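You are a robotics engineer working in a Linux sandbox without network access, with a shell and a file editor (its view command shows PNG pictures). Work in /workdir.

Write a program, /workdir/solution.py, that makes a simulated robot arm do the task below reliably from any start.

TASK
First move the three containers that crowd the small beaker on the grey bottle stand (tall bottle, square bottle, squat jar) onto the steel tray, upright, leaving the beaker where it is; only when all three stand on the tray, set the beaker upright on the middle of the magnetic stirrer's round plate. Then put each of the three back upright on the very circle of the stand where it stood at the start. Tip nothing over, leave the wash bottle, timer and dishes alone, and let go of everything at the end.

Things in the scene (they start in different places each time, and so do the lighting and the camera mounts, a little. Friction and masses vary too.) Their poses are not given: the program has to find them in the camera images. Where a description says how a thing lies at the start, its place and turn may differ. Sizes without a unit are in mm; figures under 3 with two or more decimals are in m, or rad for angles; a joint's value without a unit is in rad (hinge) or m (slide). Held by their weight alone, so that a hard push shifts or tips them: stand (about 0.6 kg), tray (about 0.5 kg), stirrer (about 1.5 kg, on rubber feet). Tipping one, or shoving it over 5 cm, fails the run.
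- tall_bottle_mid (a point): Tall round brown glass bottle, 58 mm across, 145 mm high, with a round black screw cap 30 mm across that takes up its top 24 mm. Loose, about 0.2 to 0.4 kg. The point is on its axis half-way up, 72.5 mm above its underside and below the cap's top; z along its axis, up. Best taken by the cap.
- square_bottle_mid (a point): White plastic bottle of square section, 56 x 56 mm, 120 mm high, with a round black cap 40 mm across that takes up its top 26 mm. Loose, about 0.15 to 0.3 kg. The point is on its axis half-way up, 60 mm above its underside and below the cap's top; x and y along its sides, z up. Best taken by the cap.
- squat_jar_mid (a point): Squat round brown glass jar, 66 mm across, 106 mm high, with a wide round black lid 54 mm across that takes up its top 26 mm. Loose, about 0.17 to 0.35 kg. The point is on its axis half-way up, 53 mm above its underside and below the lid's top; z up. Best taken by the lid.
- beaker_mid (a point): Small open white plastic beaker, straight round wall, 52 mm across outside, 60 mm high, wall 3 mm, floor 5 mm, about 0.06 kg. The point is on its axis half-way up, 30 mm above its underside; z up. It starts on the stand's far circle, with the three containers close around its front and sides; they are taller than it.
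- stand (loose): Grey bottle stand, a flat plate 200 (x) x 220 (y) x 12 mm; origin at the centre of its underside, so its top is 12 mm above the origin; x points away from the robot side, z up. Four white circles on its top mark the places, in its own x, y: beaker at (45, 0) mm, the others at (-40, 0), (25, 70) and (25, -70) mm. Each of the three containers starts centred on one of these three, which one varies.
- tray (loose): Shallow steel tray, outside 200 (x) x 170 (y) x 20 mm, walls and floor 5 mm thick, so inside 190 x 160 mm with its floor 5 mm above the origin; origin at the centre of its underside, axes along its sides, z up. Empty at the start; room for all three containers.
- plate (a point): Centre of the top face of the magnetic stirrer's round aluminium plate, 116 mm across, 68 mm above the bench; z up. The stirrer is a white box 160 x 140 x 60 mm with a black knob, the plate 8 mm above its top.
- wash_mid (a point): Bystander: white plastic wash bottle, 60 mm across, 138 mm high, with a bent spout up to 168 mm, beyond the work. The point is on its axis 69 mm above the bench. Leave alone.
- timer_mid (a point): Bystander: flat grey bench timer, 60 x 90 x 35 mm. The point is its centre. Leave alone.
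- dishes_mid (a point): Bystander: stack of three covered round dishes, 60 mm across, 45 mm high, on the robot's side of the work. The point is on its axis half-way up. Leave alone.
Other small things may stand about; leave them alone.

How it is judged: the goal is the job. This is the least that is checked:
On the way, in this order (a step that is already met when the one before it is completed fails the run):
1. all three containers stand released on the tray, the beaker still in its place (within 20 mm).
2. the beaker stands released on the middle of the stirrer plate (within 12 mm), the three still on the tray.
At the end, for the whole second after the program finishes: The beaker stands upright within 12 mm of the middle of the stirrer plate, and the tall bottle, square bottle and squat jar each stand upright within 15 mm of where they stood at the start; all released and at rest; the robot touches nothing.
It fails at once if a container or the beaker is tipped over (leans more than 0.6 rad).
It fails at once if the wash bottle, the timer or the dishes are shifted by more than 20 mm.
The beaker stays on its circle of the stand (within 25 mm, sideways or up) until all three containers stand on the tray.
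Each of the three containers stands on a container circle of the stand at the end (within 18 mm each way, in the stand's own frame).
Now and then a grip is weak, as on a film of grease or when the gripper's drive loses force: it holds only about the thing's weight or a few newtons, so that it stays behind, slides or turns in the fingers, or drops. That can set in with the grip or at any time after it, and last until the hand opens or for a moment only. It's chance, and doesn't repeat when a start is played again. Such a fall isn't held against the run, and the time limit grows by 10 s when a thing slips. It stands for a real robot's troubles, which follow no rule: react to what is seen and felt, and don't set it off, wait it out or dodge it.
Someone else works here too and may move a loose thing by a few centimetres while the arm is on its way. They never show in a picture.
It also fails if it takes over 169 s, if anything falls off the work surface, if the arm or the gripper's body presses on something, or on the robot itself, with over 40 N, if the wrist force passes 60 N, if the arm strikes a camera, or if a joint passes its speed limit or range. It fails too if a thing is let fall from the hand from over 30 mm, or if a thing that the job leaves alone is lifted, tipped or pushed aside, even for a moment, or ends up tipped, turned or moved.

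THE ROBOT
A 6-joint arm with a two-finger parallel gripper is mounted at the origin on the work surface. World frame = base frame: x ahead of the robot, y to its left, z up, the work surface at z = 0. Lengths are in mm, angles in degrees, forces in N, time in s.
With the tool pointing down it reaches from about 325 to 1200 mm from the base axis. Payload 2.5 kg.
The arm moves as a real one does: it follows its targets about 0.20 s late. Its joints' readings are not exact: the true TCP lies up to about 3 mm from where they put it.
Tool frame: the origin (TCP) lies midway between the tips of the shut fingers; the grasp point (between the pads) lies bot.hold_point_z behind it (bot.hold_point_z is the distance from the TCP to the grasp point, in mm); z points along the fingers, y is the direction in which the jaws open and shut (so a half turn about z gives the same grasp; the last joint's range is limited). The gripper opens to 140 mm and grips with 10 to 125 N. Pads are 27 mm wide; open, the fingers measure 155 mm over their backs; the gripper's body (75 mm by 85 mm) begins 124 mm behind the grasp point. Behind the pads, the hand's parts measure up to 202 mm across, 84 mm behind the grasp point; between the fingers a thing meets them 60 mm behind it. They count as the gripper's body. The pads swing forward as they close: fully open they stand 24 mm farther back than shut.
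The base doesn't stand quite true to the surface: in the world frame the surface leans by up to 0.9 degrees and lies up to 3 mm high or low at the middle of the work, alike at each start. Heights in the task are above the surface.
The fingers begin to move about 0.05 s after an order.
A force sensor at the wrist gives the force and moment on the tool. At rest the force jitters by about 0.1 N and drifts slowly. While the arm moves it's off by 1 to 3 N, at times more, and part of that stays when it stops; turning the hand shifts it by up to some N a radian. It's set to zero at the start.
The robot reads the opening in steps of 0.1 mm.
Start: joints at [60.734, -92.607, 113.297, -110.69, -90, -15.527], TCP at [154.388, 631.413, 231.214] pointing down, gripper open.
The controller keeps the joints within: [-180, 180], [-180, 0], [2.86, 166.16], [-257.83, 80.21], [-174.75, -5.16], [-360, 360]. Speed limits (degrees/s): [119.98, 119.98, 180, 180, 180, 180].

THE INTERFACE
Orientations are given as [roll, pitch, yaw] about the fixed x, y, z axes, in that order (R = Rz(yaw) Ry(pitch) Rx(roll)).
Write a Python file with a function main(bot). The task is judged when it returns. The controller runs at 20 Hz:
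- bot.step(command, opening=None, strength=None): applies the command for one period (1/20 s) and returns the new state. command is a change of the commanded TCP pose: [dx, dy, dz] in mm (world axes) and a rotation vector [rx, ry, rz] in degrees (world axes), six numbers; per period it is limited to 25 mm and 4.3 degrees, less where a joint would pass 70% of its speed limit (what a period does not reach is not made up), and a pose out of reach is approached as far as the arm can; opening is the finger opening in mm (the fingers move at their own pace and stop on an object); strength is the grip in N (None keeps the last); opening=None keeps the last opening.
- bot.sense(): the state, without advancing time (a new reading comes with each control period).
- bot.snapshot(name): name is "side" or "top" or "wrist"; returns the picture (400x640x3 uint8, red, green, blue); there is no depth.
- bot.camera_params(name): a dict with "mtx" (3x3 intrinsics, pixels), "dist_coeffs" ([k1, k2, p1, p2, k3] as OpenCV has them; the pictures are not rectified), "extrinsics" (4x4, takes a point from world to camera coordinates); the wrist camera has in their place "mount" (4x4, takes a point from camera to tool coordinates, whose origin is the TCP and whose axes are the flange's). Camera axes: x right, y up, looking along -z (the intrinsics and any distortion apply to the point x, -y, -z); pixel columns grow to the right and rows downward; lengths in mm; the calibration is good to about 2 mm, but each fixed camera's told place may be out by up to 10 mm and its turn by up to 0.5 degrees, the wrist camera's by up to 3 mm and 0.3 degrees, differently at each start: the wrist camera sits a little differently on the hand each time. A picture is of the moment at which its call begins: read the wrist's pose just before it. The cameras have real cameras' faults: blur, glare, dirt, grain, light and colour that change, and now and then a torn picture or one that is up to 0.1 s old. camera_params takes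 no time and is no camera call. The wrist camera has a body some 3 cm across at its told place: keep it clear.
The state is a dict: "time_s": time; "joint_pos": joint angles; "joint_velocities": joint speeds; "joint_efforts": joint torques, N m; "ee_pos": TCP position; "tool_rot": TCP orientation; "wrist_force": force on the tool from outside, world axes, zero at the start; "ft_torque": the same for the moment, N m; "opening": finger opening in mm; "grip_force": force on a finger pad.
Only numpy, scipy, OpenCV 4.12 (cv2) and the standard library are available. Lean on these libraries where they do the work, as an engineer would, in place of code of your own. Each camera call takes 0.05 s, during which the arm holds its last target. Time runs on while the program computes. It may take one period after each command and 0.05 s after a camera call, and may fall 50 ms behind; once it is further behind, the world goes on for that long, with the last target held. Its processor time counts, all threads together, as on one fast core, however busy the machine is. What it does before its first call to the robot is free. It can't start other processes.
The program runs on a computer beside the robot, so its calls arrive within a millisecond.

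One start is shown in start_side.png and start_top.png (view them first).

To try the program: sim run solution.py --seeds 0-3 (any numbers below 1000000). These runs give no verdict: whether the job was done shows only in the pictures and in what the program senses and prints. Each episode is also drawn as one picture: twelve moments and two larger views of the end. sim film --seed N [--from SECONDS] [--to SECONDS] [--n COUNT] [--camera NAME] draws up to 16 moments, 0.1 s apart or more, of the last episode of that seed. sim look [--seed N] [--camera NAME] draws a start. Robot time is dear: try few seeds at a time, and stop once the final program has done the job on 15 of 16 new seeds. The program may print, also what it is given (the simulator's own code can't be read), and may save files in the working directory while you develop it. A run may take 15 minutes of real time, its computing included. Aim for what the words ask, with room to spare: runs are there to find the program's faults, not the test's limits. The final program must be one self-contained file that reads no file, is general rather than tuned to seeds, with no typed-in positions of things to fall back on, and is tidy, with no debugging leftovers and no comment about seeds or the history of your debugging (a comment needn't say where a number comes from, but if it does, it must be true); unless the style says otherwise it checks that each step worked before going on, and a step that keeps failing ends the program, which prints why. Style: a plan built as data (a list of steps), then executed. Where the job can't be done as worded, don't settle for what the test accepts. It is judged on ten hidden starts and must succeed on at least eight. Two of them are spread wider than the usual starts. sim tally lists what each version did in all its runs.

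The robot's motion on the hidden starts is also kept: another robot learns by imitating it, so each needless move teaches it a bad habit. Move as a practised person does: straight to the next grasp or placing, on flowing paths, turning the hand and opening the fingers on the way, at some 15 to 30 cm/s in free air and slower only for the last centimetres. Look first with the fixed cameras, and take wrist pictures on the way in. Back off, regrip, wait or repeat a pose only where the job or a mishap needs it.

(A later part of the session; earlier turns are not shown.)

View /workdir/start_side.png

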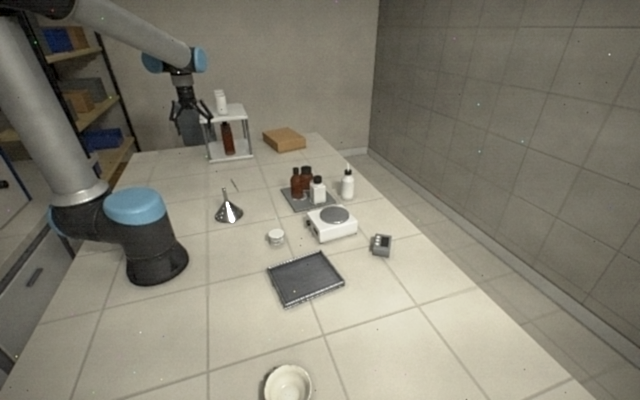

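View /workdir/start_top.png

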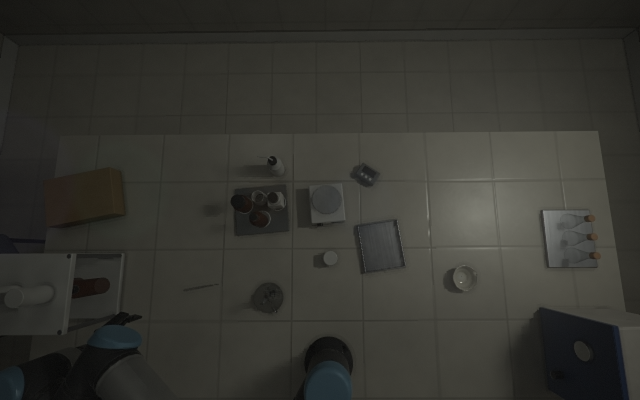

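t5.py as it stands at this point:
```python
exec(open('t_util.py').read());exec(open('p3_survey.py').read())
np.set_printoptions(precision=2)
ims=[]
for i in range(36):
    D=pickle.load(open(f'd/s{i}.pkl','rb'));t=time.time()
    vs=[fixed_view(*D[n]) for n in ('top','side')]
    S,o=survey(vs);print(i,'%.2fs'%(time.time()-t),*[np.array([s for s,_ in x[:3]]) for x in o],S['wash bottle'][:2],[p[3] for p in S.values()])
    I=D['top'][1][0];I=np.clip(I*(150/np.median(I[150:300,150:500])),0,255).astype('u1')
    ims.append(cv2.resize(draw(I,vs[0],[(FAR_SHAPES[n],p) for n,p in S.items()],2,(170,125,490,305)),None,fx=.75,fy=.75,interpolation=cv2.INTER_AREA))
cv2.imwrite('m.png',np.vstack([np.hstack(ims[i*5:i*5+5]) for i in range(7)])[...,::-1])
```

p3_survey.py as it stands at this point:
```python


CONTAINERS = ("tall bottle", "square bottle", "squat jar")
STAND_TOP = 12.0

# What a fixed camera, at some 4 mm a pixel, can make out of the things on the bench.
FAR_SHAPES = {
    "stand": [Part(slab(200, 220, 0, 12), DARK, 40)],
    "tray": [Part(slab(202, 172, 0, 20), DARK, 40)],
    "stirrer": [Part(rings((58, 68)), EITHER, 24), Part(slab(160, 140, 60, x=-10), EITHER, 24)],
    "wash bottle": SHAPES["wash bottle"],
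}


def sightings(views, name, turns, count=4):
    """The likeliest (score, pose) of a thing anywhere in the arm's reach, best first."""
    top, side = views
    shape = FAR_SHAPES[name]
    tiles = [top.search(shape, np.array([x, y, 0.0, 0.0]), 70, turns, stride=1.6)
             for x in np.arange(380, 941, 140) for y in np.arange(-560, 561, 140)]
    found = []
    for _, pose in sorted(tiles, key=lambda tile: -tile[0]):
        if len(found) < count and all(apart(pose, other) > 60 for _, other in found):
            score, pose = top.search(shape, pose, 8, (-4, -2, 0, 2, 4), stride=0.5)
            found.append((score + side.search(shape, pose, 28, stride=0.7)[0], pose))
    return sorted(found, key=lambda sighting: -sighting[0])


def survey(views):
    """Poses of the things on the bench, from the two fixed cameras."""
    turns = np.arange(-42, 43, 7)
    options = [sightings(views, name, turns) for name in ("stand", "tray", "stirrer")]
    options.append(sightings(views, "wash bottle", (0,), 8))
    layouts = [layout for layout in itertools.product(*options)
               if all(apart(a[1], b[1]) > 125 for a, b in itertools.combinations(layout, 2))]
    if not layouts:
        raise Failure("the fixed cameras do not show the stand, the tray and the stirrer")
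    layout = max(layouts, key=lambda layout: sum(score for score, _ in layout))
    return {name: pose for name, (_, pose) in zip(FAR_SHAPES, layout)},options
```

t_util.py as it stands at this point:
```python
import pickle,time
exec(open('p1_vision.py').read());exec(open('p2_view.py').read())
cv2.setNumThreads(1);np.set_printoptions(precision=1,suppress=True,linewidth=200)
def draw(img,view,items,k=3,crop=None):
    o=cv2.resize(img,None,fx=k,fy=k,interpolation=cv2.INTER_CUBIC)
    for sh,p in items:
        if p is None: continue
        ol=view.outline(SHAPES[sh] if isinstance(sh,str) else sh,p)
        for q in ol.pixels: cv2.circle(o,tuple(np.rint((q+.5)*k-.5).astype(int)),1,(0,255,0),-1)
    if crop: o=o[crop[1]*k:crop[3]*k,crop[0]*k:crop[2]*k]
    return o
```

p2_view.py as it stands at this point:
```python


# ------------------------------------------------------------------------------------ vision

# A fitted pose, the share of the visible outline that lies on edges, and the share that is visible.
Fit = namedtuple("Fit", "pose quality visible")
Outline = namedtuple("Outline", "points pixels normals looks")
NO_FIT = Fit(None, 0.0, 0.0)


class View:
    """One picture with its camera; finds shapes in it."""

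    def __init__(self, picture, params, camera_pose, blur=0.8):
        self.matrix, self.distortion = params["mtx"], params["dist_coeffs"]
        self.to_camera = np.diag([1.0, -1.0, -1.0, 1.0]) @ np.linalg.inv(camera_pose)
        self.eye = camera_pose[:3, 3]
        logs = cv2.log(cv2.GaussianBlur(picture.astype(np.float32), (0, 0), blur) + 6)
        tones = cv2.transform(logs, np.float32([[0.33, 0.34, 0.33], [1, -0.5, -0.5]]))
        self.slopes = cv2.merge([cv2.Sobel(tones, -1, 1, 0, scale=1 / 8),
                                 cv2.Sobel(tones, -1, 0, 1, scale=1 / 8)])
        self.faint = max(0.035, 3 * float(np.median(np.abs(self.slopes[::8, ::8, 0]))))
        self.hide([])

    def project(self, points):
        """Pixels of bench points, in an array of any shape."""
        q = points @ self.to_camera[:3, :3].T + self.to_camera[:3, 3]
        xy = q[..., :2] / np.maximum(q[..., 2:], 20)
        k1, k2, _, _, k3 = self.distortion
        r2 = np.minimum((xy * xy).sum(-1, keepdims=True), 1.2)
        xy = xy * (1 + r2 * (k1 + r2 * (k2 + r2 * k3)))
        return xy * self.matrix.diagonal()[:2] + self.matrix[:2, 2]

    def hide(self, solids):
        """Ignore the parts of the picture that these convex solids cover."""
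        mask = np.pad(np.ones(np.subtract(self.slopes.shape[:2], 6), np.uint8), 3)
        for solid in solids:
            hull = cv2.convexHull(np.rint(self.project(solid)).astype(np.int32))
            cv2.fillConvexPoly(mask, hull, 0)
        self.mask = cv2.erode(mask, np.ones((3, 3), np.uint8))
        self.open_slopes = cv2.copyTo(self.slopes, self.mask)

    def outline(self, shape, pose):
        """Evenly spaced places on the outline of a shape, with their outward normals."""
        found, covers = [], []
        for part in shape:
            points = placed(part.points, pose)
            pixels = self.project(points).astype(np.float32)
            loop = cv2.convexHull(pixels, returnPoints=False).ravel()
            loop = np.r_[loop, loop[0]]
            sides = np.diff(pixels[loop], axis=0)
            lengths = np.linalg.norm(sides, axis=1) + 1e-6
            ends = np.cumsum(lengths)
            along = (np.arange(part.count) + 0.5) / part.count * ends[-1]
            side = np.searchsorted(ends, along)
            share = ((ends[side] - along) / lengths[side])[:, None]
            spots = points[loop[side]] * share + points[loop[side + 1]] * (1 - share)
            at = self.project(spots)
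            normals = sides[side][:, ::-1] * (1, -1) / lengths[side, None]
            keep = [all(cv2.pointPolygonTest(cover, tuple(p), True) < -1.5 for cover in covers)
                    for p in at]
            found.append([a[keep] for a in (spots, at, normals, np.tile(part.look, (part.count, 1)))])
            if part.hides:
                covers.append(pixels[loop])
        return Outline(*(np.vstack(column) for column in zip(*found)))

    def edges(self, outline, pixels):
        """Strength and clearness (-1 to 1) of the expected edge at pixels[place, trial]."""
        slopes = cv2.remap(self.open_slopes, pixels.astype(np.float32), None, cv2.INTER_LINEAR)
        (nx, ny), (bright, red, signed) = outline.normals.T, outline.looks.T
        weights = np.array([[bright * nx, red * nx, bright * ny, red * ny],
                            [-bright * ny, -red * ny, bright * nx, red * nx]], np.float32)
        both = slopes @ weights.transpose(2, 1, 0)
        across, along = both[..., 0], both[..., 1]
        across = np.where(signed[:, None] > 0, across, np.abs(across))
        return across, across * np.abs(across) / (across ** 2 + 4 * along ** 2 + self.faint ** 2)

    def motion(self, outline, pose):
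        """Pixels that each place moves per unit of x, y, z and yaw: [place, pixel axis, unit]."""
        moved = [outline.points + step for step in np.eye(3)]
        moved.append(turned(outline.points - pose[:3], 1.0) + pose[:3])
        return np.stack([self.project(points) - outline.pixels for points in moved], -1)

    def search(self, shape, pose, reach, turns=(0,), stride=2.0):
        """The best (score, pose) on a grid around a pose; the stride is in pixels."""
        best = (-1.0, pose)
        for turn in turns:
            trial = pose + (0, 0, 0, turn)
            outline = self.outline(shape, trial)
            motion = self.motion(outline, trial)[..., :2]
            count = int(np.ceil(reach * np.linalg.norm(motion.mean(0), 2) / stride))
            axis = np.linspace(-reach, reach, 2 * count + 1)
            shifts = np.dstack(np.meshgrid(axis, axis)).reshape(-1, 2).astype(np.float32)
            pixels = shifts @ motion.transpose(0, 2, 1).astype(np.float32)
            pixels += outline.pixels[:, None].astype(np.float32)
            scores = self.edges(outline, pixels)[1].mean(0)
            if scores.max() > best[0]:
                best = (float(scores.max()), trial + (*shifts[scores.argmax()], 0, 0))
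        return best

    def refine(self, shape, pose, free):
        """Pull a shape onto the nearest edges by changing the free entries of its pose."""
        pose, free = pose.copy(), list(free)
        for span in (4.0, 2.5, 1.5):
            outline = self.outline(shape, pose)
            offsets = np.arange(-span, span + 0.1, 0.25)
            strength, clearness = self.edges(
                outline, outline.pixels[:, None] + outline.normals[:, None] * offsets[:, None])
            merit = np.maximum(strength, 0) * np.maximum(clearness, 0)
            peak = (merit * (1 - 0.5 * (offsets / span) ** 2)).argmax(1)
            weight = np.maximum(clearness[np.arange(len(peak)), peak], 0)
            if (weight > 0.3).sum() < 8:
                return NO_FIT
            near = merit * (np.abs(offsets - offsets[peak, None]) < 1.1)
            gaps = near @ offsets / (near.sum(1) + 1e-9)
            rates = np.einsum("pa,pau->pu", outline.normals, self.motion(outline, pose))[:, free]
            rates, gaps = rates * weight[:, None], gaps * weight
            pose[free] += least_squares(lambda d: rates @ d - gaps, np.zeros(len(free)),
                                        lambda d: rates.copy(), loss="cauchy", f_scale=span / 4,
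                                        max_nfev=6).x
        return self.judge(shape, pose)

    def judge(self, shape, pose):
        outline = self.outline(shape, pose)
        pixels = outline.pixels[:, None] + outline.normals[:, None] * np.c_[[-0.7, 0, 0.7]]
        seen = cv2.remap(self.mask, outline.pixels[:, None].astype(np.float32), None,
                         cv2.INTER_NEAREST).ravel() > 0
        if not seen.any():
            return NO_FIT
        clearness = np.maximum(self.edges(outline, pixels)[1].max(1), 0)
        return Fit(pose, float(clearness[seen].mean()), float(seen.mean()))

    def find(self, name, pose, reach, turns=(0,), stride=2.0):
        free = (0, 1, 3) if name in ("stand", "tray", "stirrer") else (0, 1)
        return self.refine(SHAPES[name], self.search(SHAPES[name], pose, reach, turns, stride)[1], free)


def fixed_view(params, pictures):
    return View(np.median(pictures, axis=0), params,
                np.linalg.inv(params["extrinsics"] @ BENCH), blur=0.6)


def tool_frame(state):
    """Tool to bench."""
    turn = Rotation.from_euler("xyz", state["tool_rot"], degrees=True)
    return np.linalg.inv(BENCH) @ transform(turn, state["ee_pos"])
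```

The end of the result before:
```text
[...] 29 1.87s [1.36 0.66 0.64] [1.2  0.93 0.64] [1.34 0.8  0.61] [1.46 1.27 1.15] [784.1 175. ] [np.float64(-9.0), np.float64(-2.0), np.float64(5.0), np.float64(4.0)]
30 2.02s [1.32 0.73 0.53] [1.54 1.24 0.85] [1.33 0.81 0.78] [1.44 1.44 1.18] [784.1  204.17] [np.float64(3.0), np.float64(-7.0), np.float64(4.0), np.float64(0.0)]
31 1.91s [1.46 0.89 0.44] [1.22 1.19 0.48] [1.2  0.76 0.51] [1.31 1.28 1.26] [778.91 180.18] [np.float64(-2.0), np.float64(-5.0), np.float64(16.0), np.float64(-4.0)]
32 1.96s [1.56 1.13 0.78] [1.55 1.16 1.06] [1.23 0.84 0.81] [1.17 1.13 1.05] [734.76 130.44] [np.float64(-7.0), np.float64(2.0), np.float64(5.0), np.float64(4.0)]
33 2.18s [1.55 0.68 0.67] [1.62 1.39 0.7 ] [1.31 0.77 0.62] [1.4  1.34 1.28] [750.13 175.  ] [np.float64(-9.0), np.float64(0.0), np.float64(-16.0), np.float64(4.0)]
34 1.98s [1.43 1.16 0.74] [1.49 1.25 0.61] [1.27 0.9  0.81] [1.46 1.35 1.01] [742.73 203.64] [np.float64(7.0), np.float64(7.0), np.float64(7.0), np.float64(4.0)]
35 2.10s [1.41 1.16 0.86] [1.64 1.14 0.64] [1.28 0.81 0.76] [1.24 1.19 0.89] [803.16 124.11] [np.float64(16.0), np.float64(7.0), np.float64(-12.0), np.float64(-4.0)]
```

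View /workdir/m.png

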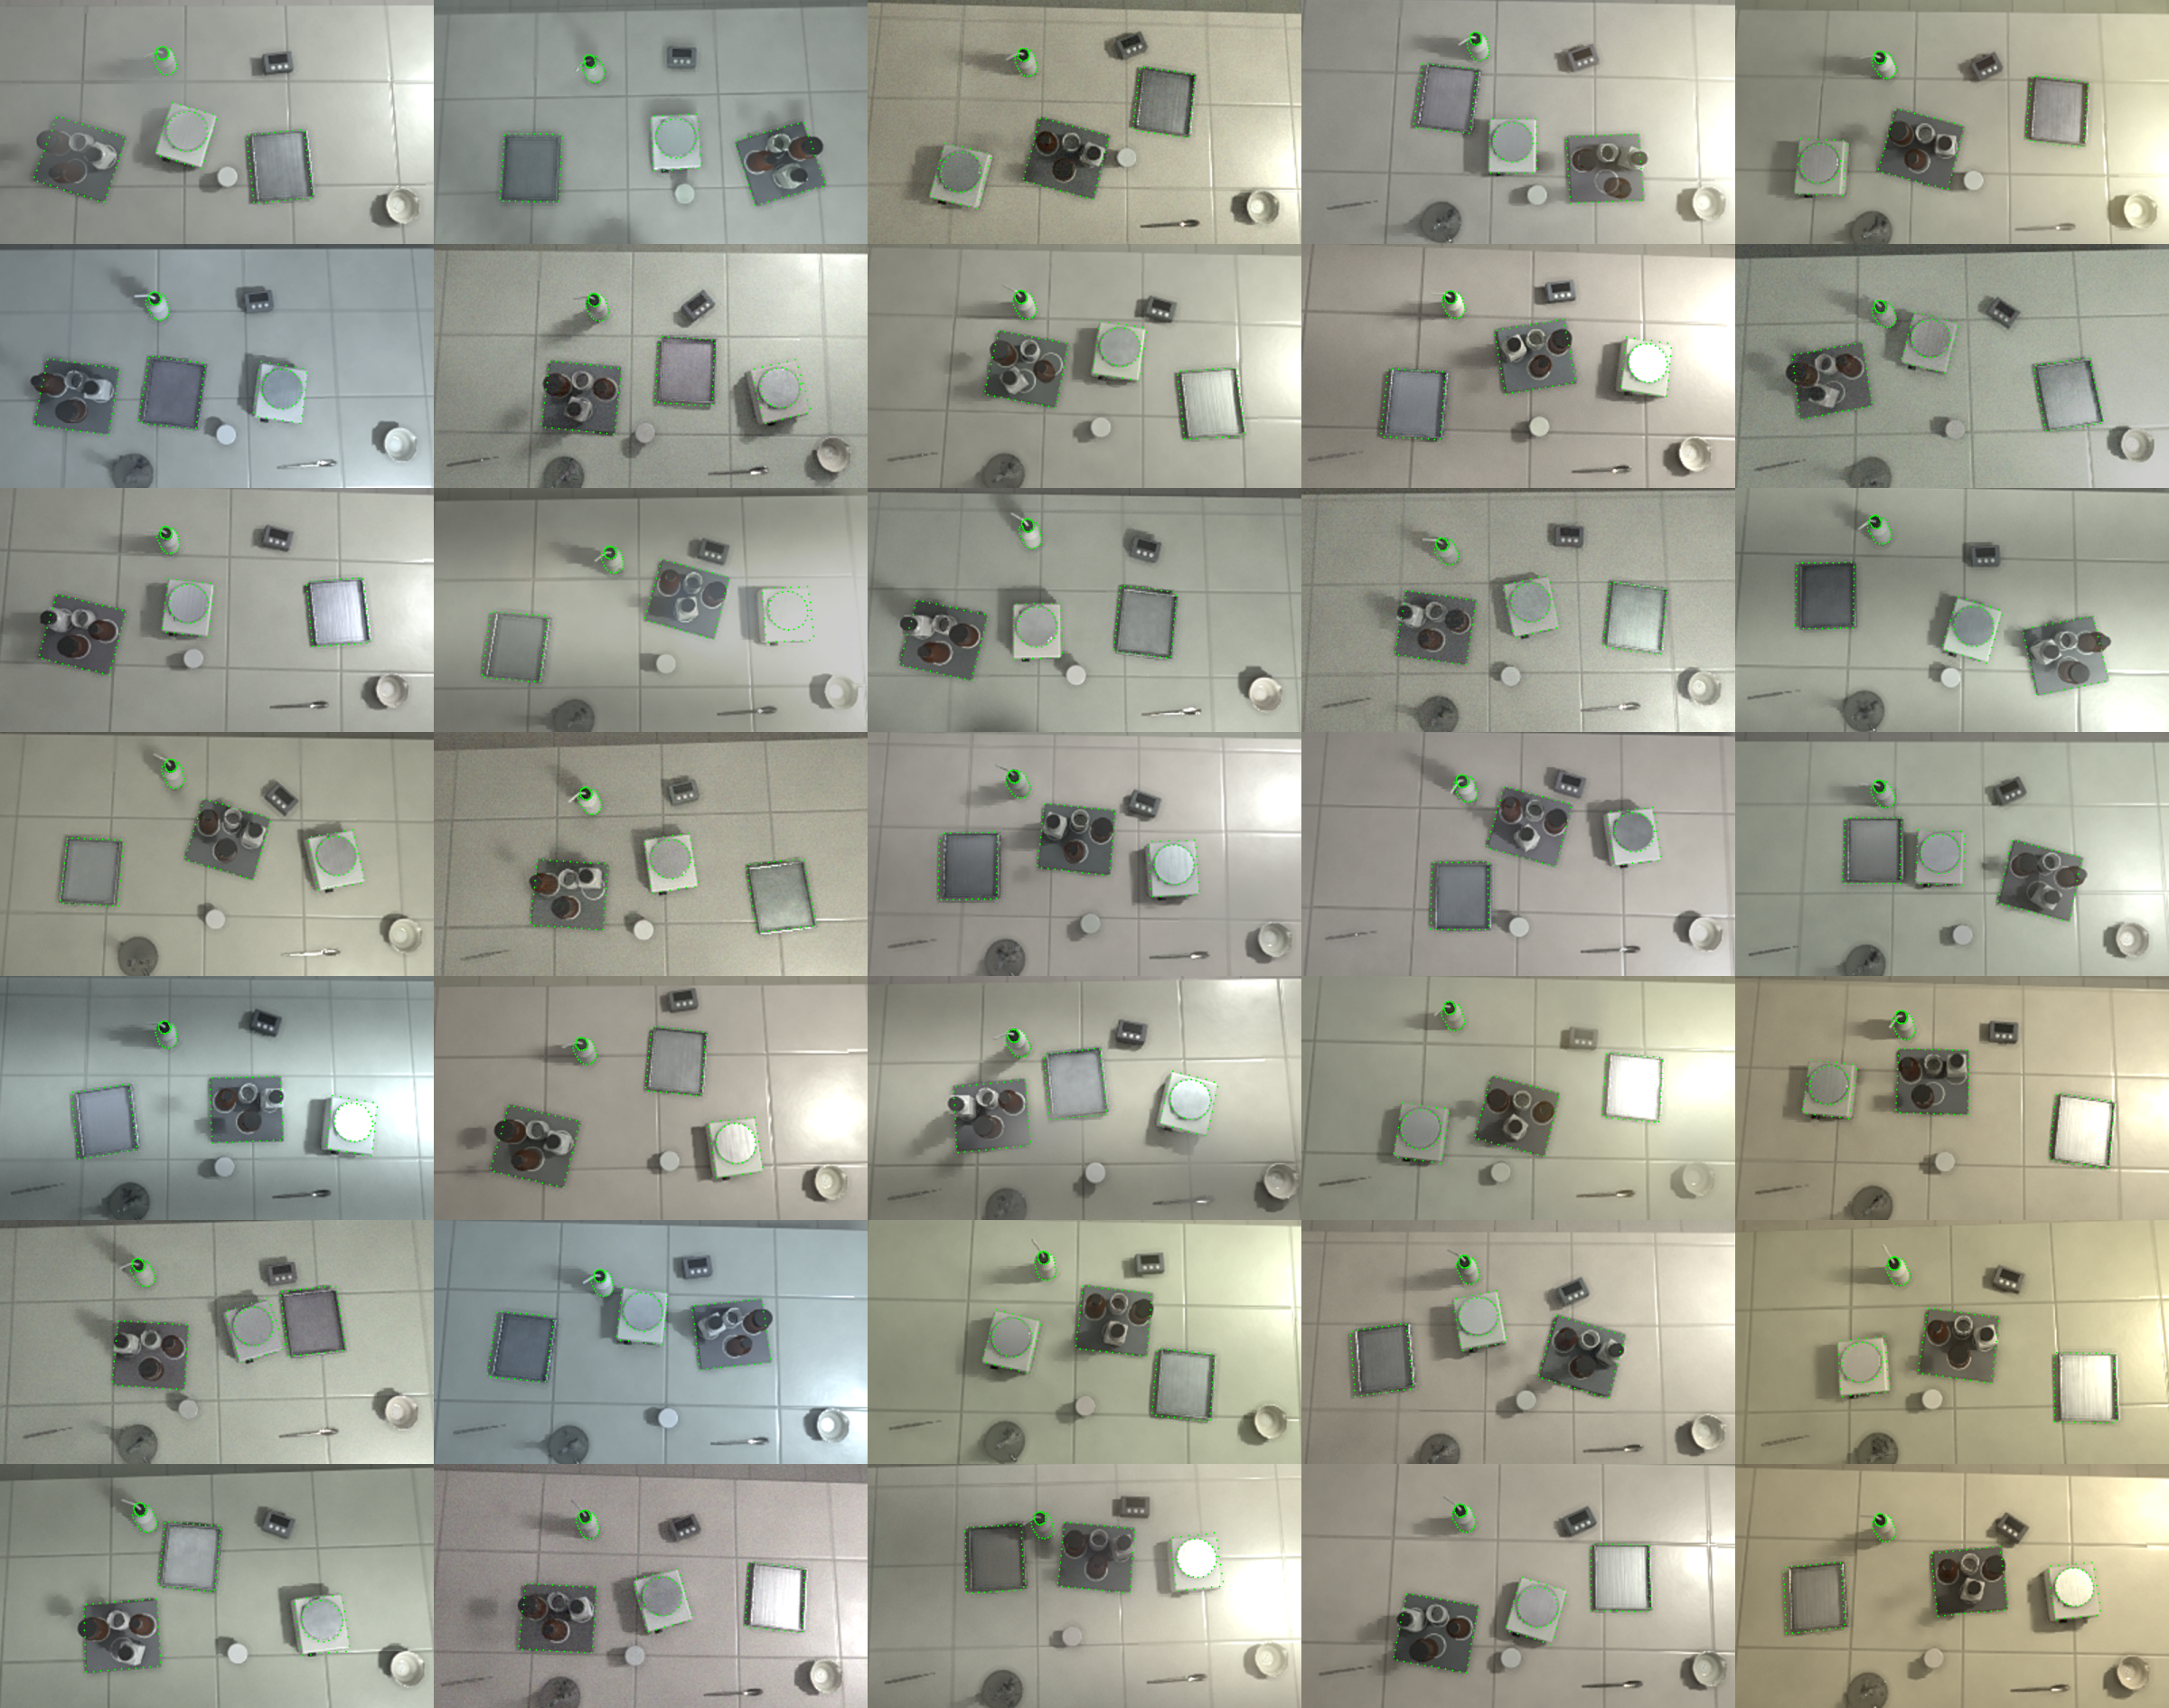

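```bash
cd /workdir; python3 - <<'E'
s=open('p3_survey.py').read()
s=s.replace('''np.array([x, y, 0.0, 0.0]), 70, turns, stride=1.6)
             for x in np.arange(380, 941, 140) for y in np.arange(-560, 561, 140)]''','''np.array([x, y, 0.0, 0.0]), 75, turns, stride=1.7)
             for x in np.arange(380, 831, 150) for y in np.arange(-525, 526, 150)]''').replace("np.arange(-42, 43, 7)","np.arange(-32, 33, 8)").replace(",options\n","\n")
s+='''

def identify(views, stand):
    """Where each container stands in the stand's frame, and the circle that it belongs to."""
    turns = np.arange(-2, 2.1, 0.5)
    stands = [view.search(FAR_SHAPES["stand"], stand, reach, turns, stride=0.4)[1]
              for view, reach in zip(views, (5, 28))]

    def sighting(name, circle):
        """Best joint score in both cameras, each taken relative to the stand as it sees it."""
        axis = np.arange(-39, 39.1, 1.5)
        spots = np.dstack(np.meshgrid(axis, axis)).reshape(-1, 2)
        spots = spots[np.linalg.norm(spots, axis=1) < 42]
        scores = sum(weight * view.scores(SHAPES[name], np.r_[placed(circle, seen), STAND_TOP, 0],
                                          turned(spots, seen[3]))
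                     for view, seen, weight in zip(views, stands, (1.0, 0.6)))
        return scores.max(), circle + spots[scores.argmax()]

    seen = {name: [sighting(name, circle) for circle in CIRCLES] for name in CONTAINERS}
    tot=sorted([(sum(seen[n][i][0] for n, i in zip(CONTAINERS, order)),order) for order in itertools.permutations(range(3))])
    order = tot[-1][1]
    return {name: (seen[name][i][1], CIRCLES[i]) for name, i in zip(CONTAINERS, order)},tot[-1][0]-tot[-2][0],stands
'''
open('p3_survey.py','w').write(s)
s=open('p2_view.py').read()
a=s.index('    def search(');b=s.index('    def refine(')
s=s[:a]+'''    def scores(self, shape, pose, shifts):
        """How well a shape matches the picture at each of many small shifts from a pose."""
        outline = self.outline(shape, pose)
        motion = self.motion(outline, pose)[..., :2].transpose(0, 2, 1)
        pixels = np.float32(shifts) @ np.float32(motion) + np.float32(outline.pixels[:, None])
        return self.edges(outline, pixels)[1].mean(0)

    def search(self, shape, pose, reach, turns=(0,), stride=2.0):
        """The best (score, pose) on a grid around a pose; the stride is in pixels."""
        distance = np.linalg.norm(placed(shape[0].points, pose).mean(0) - self.eye)
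        count = int(np.ceil(reach * self.matrix[0, 0] / distance / stride))
        axis = np.linspace(-reach, reach, 2 * count + 1)
        shifts = np.dstack(np.meshgrid(axis, axis)).reshape(-1, 2)
        scores = np.array([self.scores(shape, pose + (0, 0, 0, turn), shifts) for turn in turns])
        turn, shift = np.unravel_index(scores.argmax(), scores.shape)
        return float(scores.max()), pose + (*shifts[shift], 0, turns[turn])

'''+s[b:]
open('p2_view.py','w').write(s)
E
cat > t5.py <<'E'
exec(open('t_util.py').read());exec(open('p3_survey.py').read())
ims=[]
for i in range(36):
    D=pickle.load(open(f'd/s{i}.pkl','rb'));t=time.time()
    vs=[fixed_view(*D[n]) for n in ('top','side')]
    S=survey(vs);t1=time.time()-t;C,m,st=identify(vs,S['stand'])
    print(i,'%.2fs %.2fs margin %.2f'%(t1,time.time()-t,m),*[a-b for a,b in C.values()],*[S[k][[0,1,3]] for k in S])
    I=D['top'][1][0];I=np.clip(I*(180/np.median(I[150:300,150:500])),0,255).astype('u1')
    u,v=vs[0].project(st[0][:3]+[0,0,50]).astype(int)
    ims.append(draw(I,vs[0],[(n,np.r_[placed(c[0],st[0]),12,0]) for n,c in C.items()],4,(u-36,v-34,u+36,v+34)))
cv2.imwrite('m.png',np.vstack([np.hstack(ims[i*6:i*6+6]) for i in range(6)])[...,::-1])
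E
python3 t5.py
```

View /workdir/m.png

```text
0 0.92s 1.02s margin 0.81 [-6.   7.5] [3. 0.] [0.  4.5] [472.6 400.3 -18. ] [ 443.4 -195.7    4. ] [545.7  73.4 -18. ] [761.2 142.2  -2. ]
1 0.94s 1.05s margin 1.12 [ 0.  -1.5] [1.5 0. ] [0. 0.] [ 436.5 -381.8   14. ] [438.5 373.   -2. ] [512.9 -62.5   2. ] [734.8 181.2  -4. ]
2 1.02s 1.13s margin 1.11 [3.  1.5] [ 0. -3.] [-1.5 -1.5] [470.6  42.9 -14. ] [ 652.7 -261.1   -8. ] [422.9 345.7 -12. ] [759.8 172.1   0. ]
3 0.89s 1.00s margin 0.98 [-16.5 -18. ] [0. 0.] [ 1.5 -4.5] [ 420.9 -256.3    4. ] [627.5 238.6  -6. ] [490.7  25.7   2. ] [783.9 140.   -4. ]
4 0.89s 1.00s margin 1.14 [0.  7.5] [0. 0.] [1.5 1.5] [491.1 100.3 -14. ] [ 612.5 -317.    -8. ] [441.4 390.6  -2. ] [744.5 218.8   4. ]
5 0.87s 0.96s margin 1.17 [0.  1.5] [1.5 1.5] [-4.5 -6. ] [480.3 413.9  -8. ] [486.3 125.5 -10. ] [ 487.1 -192.9  -10. ] [745.7 167.2   4. ]
6 0.89s 0.99s margin 0.81 [3.  4.5] [ 1.5 -3. ] [ 1.5 -1.5] [480.3 192.9  -6. ] [ 564.1 -122.7   -4. ] [ 514.4 -393.5   14. ] [752. 150.   4.]
7 1.09s 1.18s margin 0.87 [-30.   10.5] [-6.  19.5] [1.5 0. ] [561.3 188.9 -10. ] [ 471.5 -366.2    6. ] [625.5 -92.6  -8. ] [747.1 200.   -4. ]
8 0.94s 1.04s margin 0.95 [ 0.  -4.5] [ 0. -3.] [ 0.  -4.5] [607. -73.  10.] [451.  291.2  -2. ] [ 586.5 -407.1   -8. ] [753.4 178.9  -2. ]
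9 0.91s 1.02s margin 1.02 [ 1.5 -1.5] [-9.  16.5] [1.5 1.5] [555.3 371.   10. ] [ 492.5 -354.5    8. ] [664.4  59.4 -16. ] [748.8 201.6   4. ]
10 1.07s 1.16s margin 0.95 [ 0.  -1.5] [3.  1.5] [1.5 1.5] [466.6 397.5 -12. ] [ 552.5 -392.     6. ] [562.1  70.2  -6. ] [758.2 137.5   0. ]
11 1.36s 1.47s margin 0.86 [ 4.5 -1.5] [0. 0.] [ 1.5 -1.5] [ 602.2 -104.3  -16. ] [457.  431.5  -6. ] [ 554.5 -395.5    2. ] [719.1 126.6  -4. ]
12 0.89s 0.99s margin 1.13 [-1.5 -1.5] [-1.5 -3. ] [1.5 0. ] [482.3 419.9 -12. ] [ 540.8 -192.9   -6. ] [515.9 132.8   2. ] [801.1 158.4  -4. ]
13 0.89s 0.99s margin 1.05 [1.5 3. ] [0.  1.5] [1.5 3. ] [523.2 261.1  -8. ] [ 545. -356.  -10.] [589.4 -32.1  12. ] [753. 223.   2.]
14 0.94s 1.04s margin 1.17 [0. 0.] [1.5 1.5] [-7.5  4.5] [ 423.7 -353.7   12. ] [588.5 386.6   4. ] [501.8 -67.2 -16. ] [787.1 223.   -4. ]
15 0.90s 1.04s margin 0.85 [0. 0.] [0.  1.5] [-3. -3.] [611.8 -18.5 -16. ] [500.7 400.3  -2. ] [ 555.3 -336.1   12. ] [804.7 154.8  -2. ]
16 0.86s 0.95s margin 1.13 [-1.5 -1.5] [24.   4.5] [0.  1.5] [461.8 255.1  -4. ] [ 446.2 -385.8    6. ] [557.  -52.2   6. ] [744.1 187.5   4. ]
17 0.86s 0.95s margin 1.00 [-9.  3.] [-1.5 -3. ] [ 1.5 -1.5] [601.   47.7  -4. ] [514.4 377.    2. ] [ 525.2 -238.6    4. ] [761.8 225.   -4. ]
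18 1.42s 1.57s margin 1.04 [-1.5 -1.5] [-7.5 -1.5] [0.  1.5] [643.1 -18.5 -14. ] [422.9 188.1   2. ] [ 618.6 -327.3    8. ] [747.1 178.2   0. ]
19 0.90s 1.01s margin 0.81 [ 1.5 -1.5] [-12. -15.] [ 1.5 -3. ] [ 509.5 -277.5  -14. ] [598.2 240.6   0. ] [580.   29.6  -2. ] [767.  204.5   4. ]
20 0.96s 1.06s margin 0.96 [-1.5 -1.5] [-3.  0.] [-3.  0.] [ 527.2 -117.9    2. ] [487.1 318.5   8. ] [ 484.3 -431.5   -8. ] [750.4 129.7  -4. ]
21 0.95s 1.06s margin 0.91 [-3.  3.] [ 1.5 -3. ] [0. 0.] [455.  336.1 -14. ] [709.3 -95.5  -6. ] [ 448.2 -256.3    6. ] [734.6 182.8  -4. ]
22 1.01s 1.12s margin 0.69 [3.  1.5] [1.5 0. ] [0.  4.5] [521.2 291.2   4. ] [611.8  36.1   6. ] [ 554.5 -296.   -16. ] [733.  206.2   2. ]
23 0.91s 1.01s margin 0.79 [ 1.5 -3. ] [0. 0.] [1.5 0. ] [500.7  -8.8 -14. ] [ 595.5 -369.5   -6. ] [453.  274.7  -6. ] [802.7 193.7   0. ]
24 0.88s 0.98s margin 1.03 [ 3. -3.] [13.5  1.5] [-13.5  30. ] [620.6  88.6   0. ] [ 480.3 -370.2   -8. ] [589.4 388.6  -4. ] [782.3 180.5  -2. ]
25 0.87s 0.96s margin 1.05 [0.  1.5] [ 0.  -1.5] [ -7.5 -10.5] [509.5 199.7  -4. ] [ 605. -304.    6.] [ 582.5 -115.9   16. ] [759.8 216.2   2. ]
26 0.94s 1.05s margin 0.99 [-3.  -4.5] [0.  1.5] [ 1.5 -1.5] [ 582.5 -245.5    6. ] [534.8 404.3  -6. ] [639.1  31.3  -6. ] [730.  154.7  -2. ]
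27 1.07s 1.22s margin 0.97 [ 1.5 -1.5] [-10.5  -1.5] [ 1.5 -1.5] [630.3 -86.6  -6. ] [ 434.5 -302.    -4. ] [560.1 220.2 -12. ] [789.1 131.5  -4. ]
28 0.93s 1.07s margin 0.77 [ 3.  -4.5] [ 1.5 -1.5] [ 0. -3.] [ 543.6 -175.3  -16. ] [521.2 445.2  10. ] [651.5 139.2  12. ] [800.7 179.3   4. ]
29 1.19s 1.29s margin 1.05 [ 3.  -1.5] [1.5 0. ] [ 0.  -1.5] [562.1  -4.8  -8. ] [ 429.7 -373.    -2. ] [511.2 275.    4. ] [783. 175.   2.]
30 0.99s 1.09s margin 1.01 [-1.5  3. ] [-12. -36.] [0. 0.] [434.5 279.5   4. ] [671.2  72.2  -6. ] [ 459.8 -304.8    4. ] [783.9 202.9   0. ]
31 0.93s 1.05s margin 1.11 [-1.5  1.5] [ 0.  -1.5] [-1.5  1.5] [493.9 261.9  -2. ] [ 571.  -408.5   -6. ] [559.3 -49.7  16. ] [780.3 179.3  -2. ]
32 0.99s 1.09s margin 0.95 [-1.5 -1.5] [-1.5 -1.5] [0. 0.] [641.1 -30.1  -6. ] [643.9 284.4   2. ] [ 620.6 -322.5    4. ] [734.6 129.7   2. ]
33 0.98s 1.08s margin 1.03 [0. 3.] [1.5 0. ] [-13.5  18. ] [407.3 252.3  -8. ] [ 584.5 -302.     0. ] [486.2 -48.4 -16. ] [750.4 175.    4. ]
34 0.93s 1.03s margin 1.08 [ 4.5 -1.5] [1.5 0. ] [ 1.5 -4.5] [589.4 -63.4   6. ] [525.2 413.9   8. ] [ 570.9 -375.     6. ] [742.5 203.2   4. ]
35 0.93s 1.02s margin 1.15 [ 1.5 -6. ] [ 0.  -4.5] [ 1.5 -3. ] [623.5 238.6  16. ] [652.7 -22.5   6. ] [ 603.  -388.6  -12. ] [803.4 123.4  -4. ]
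```

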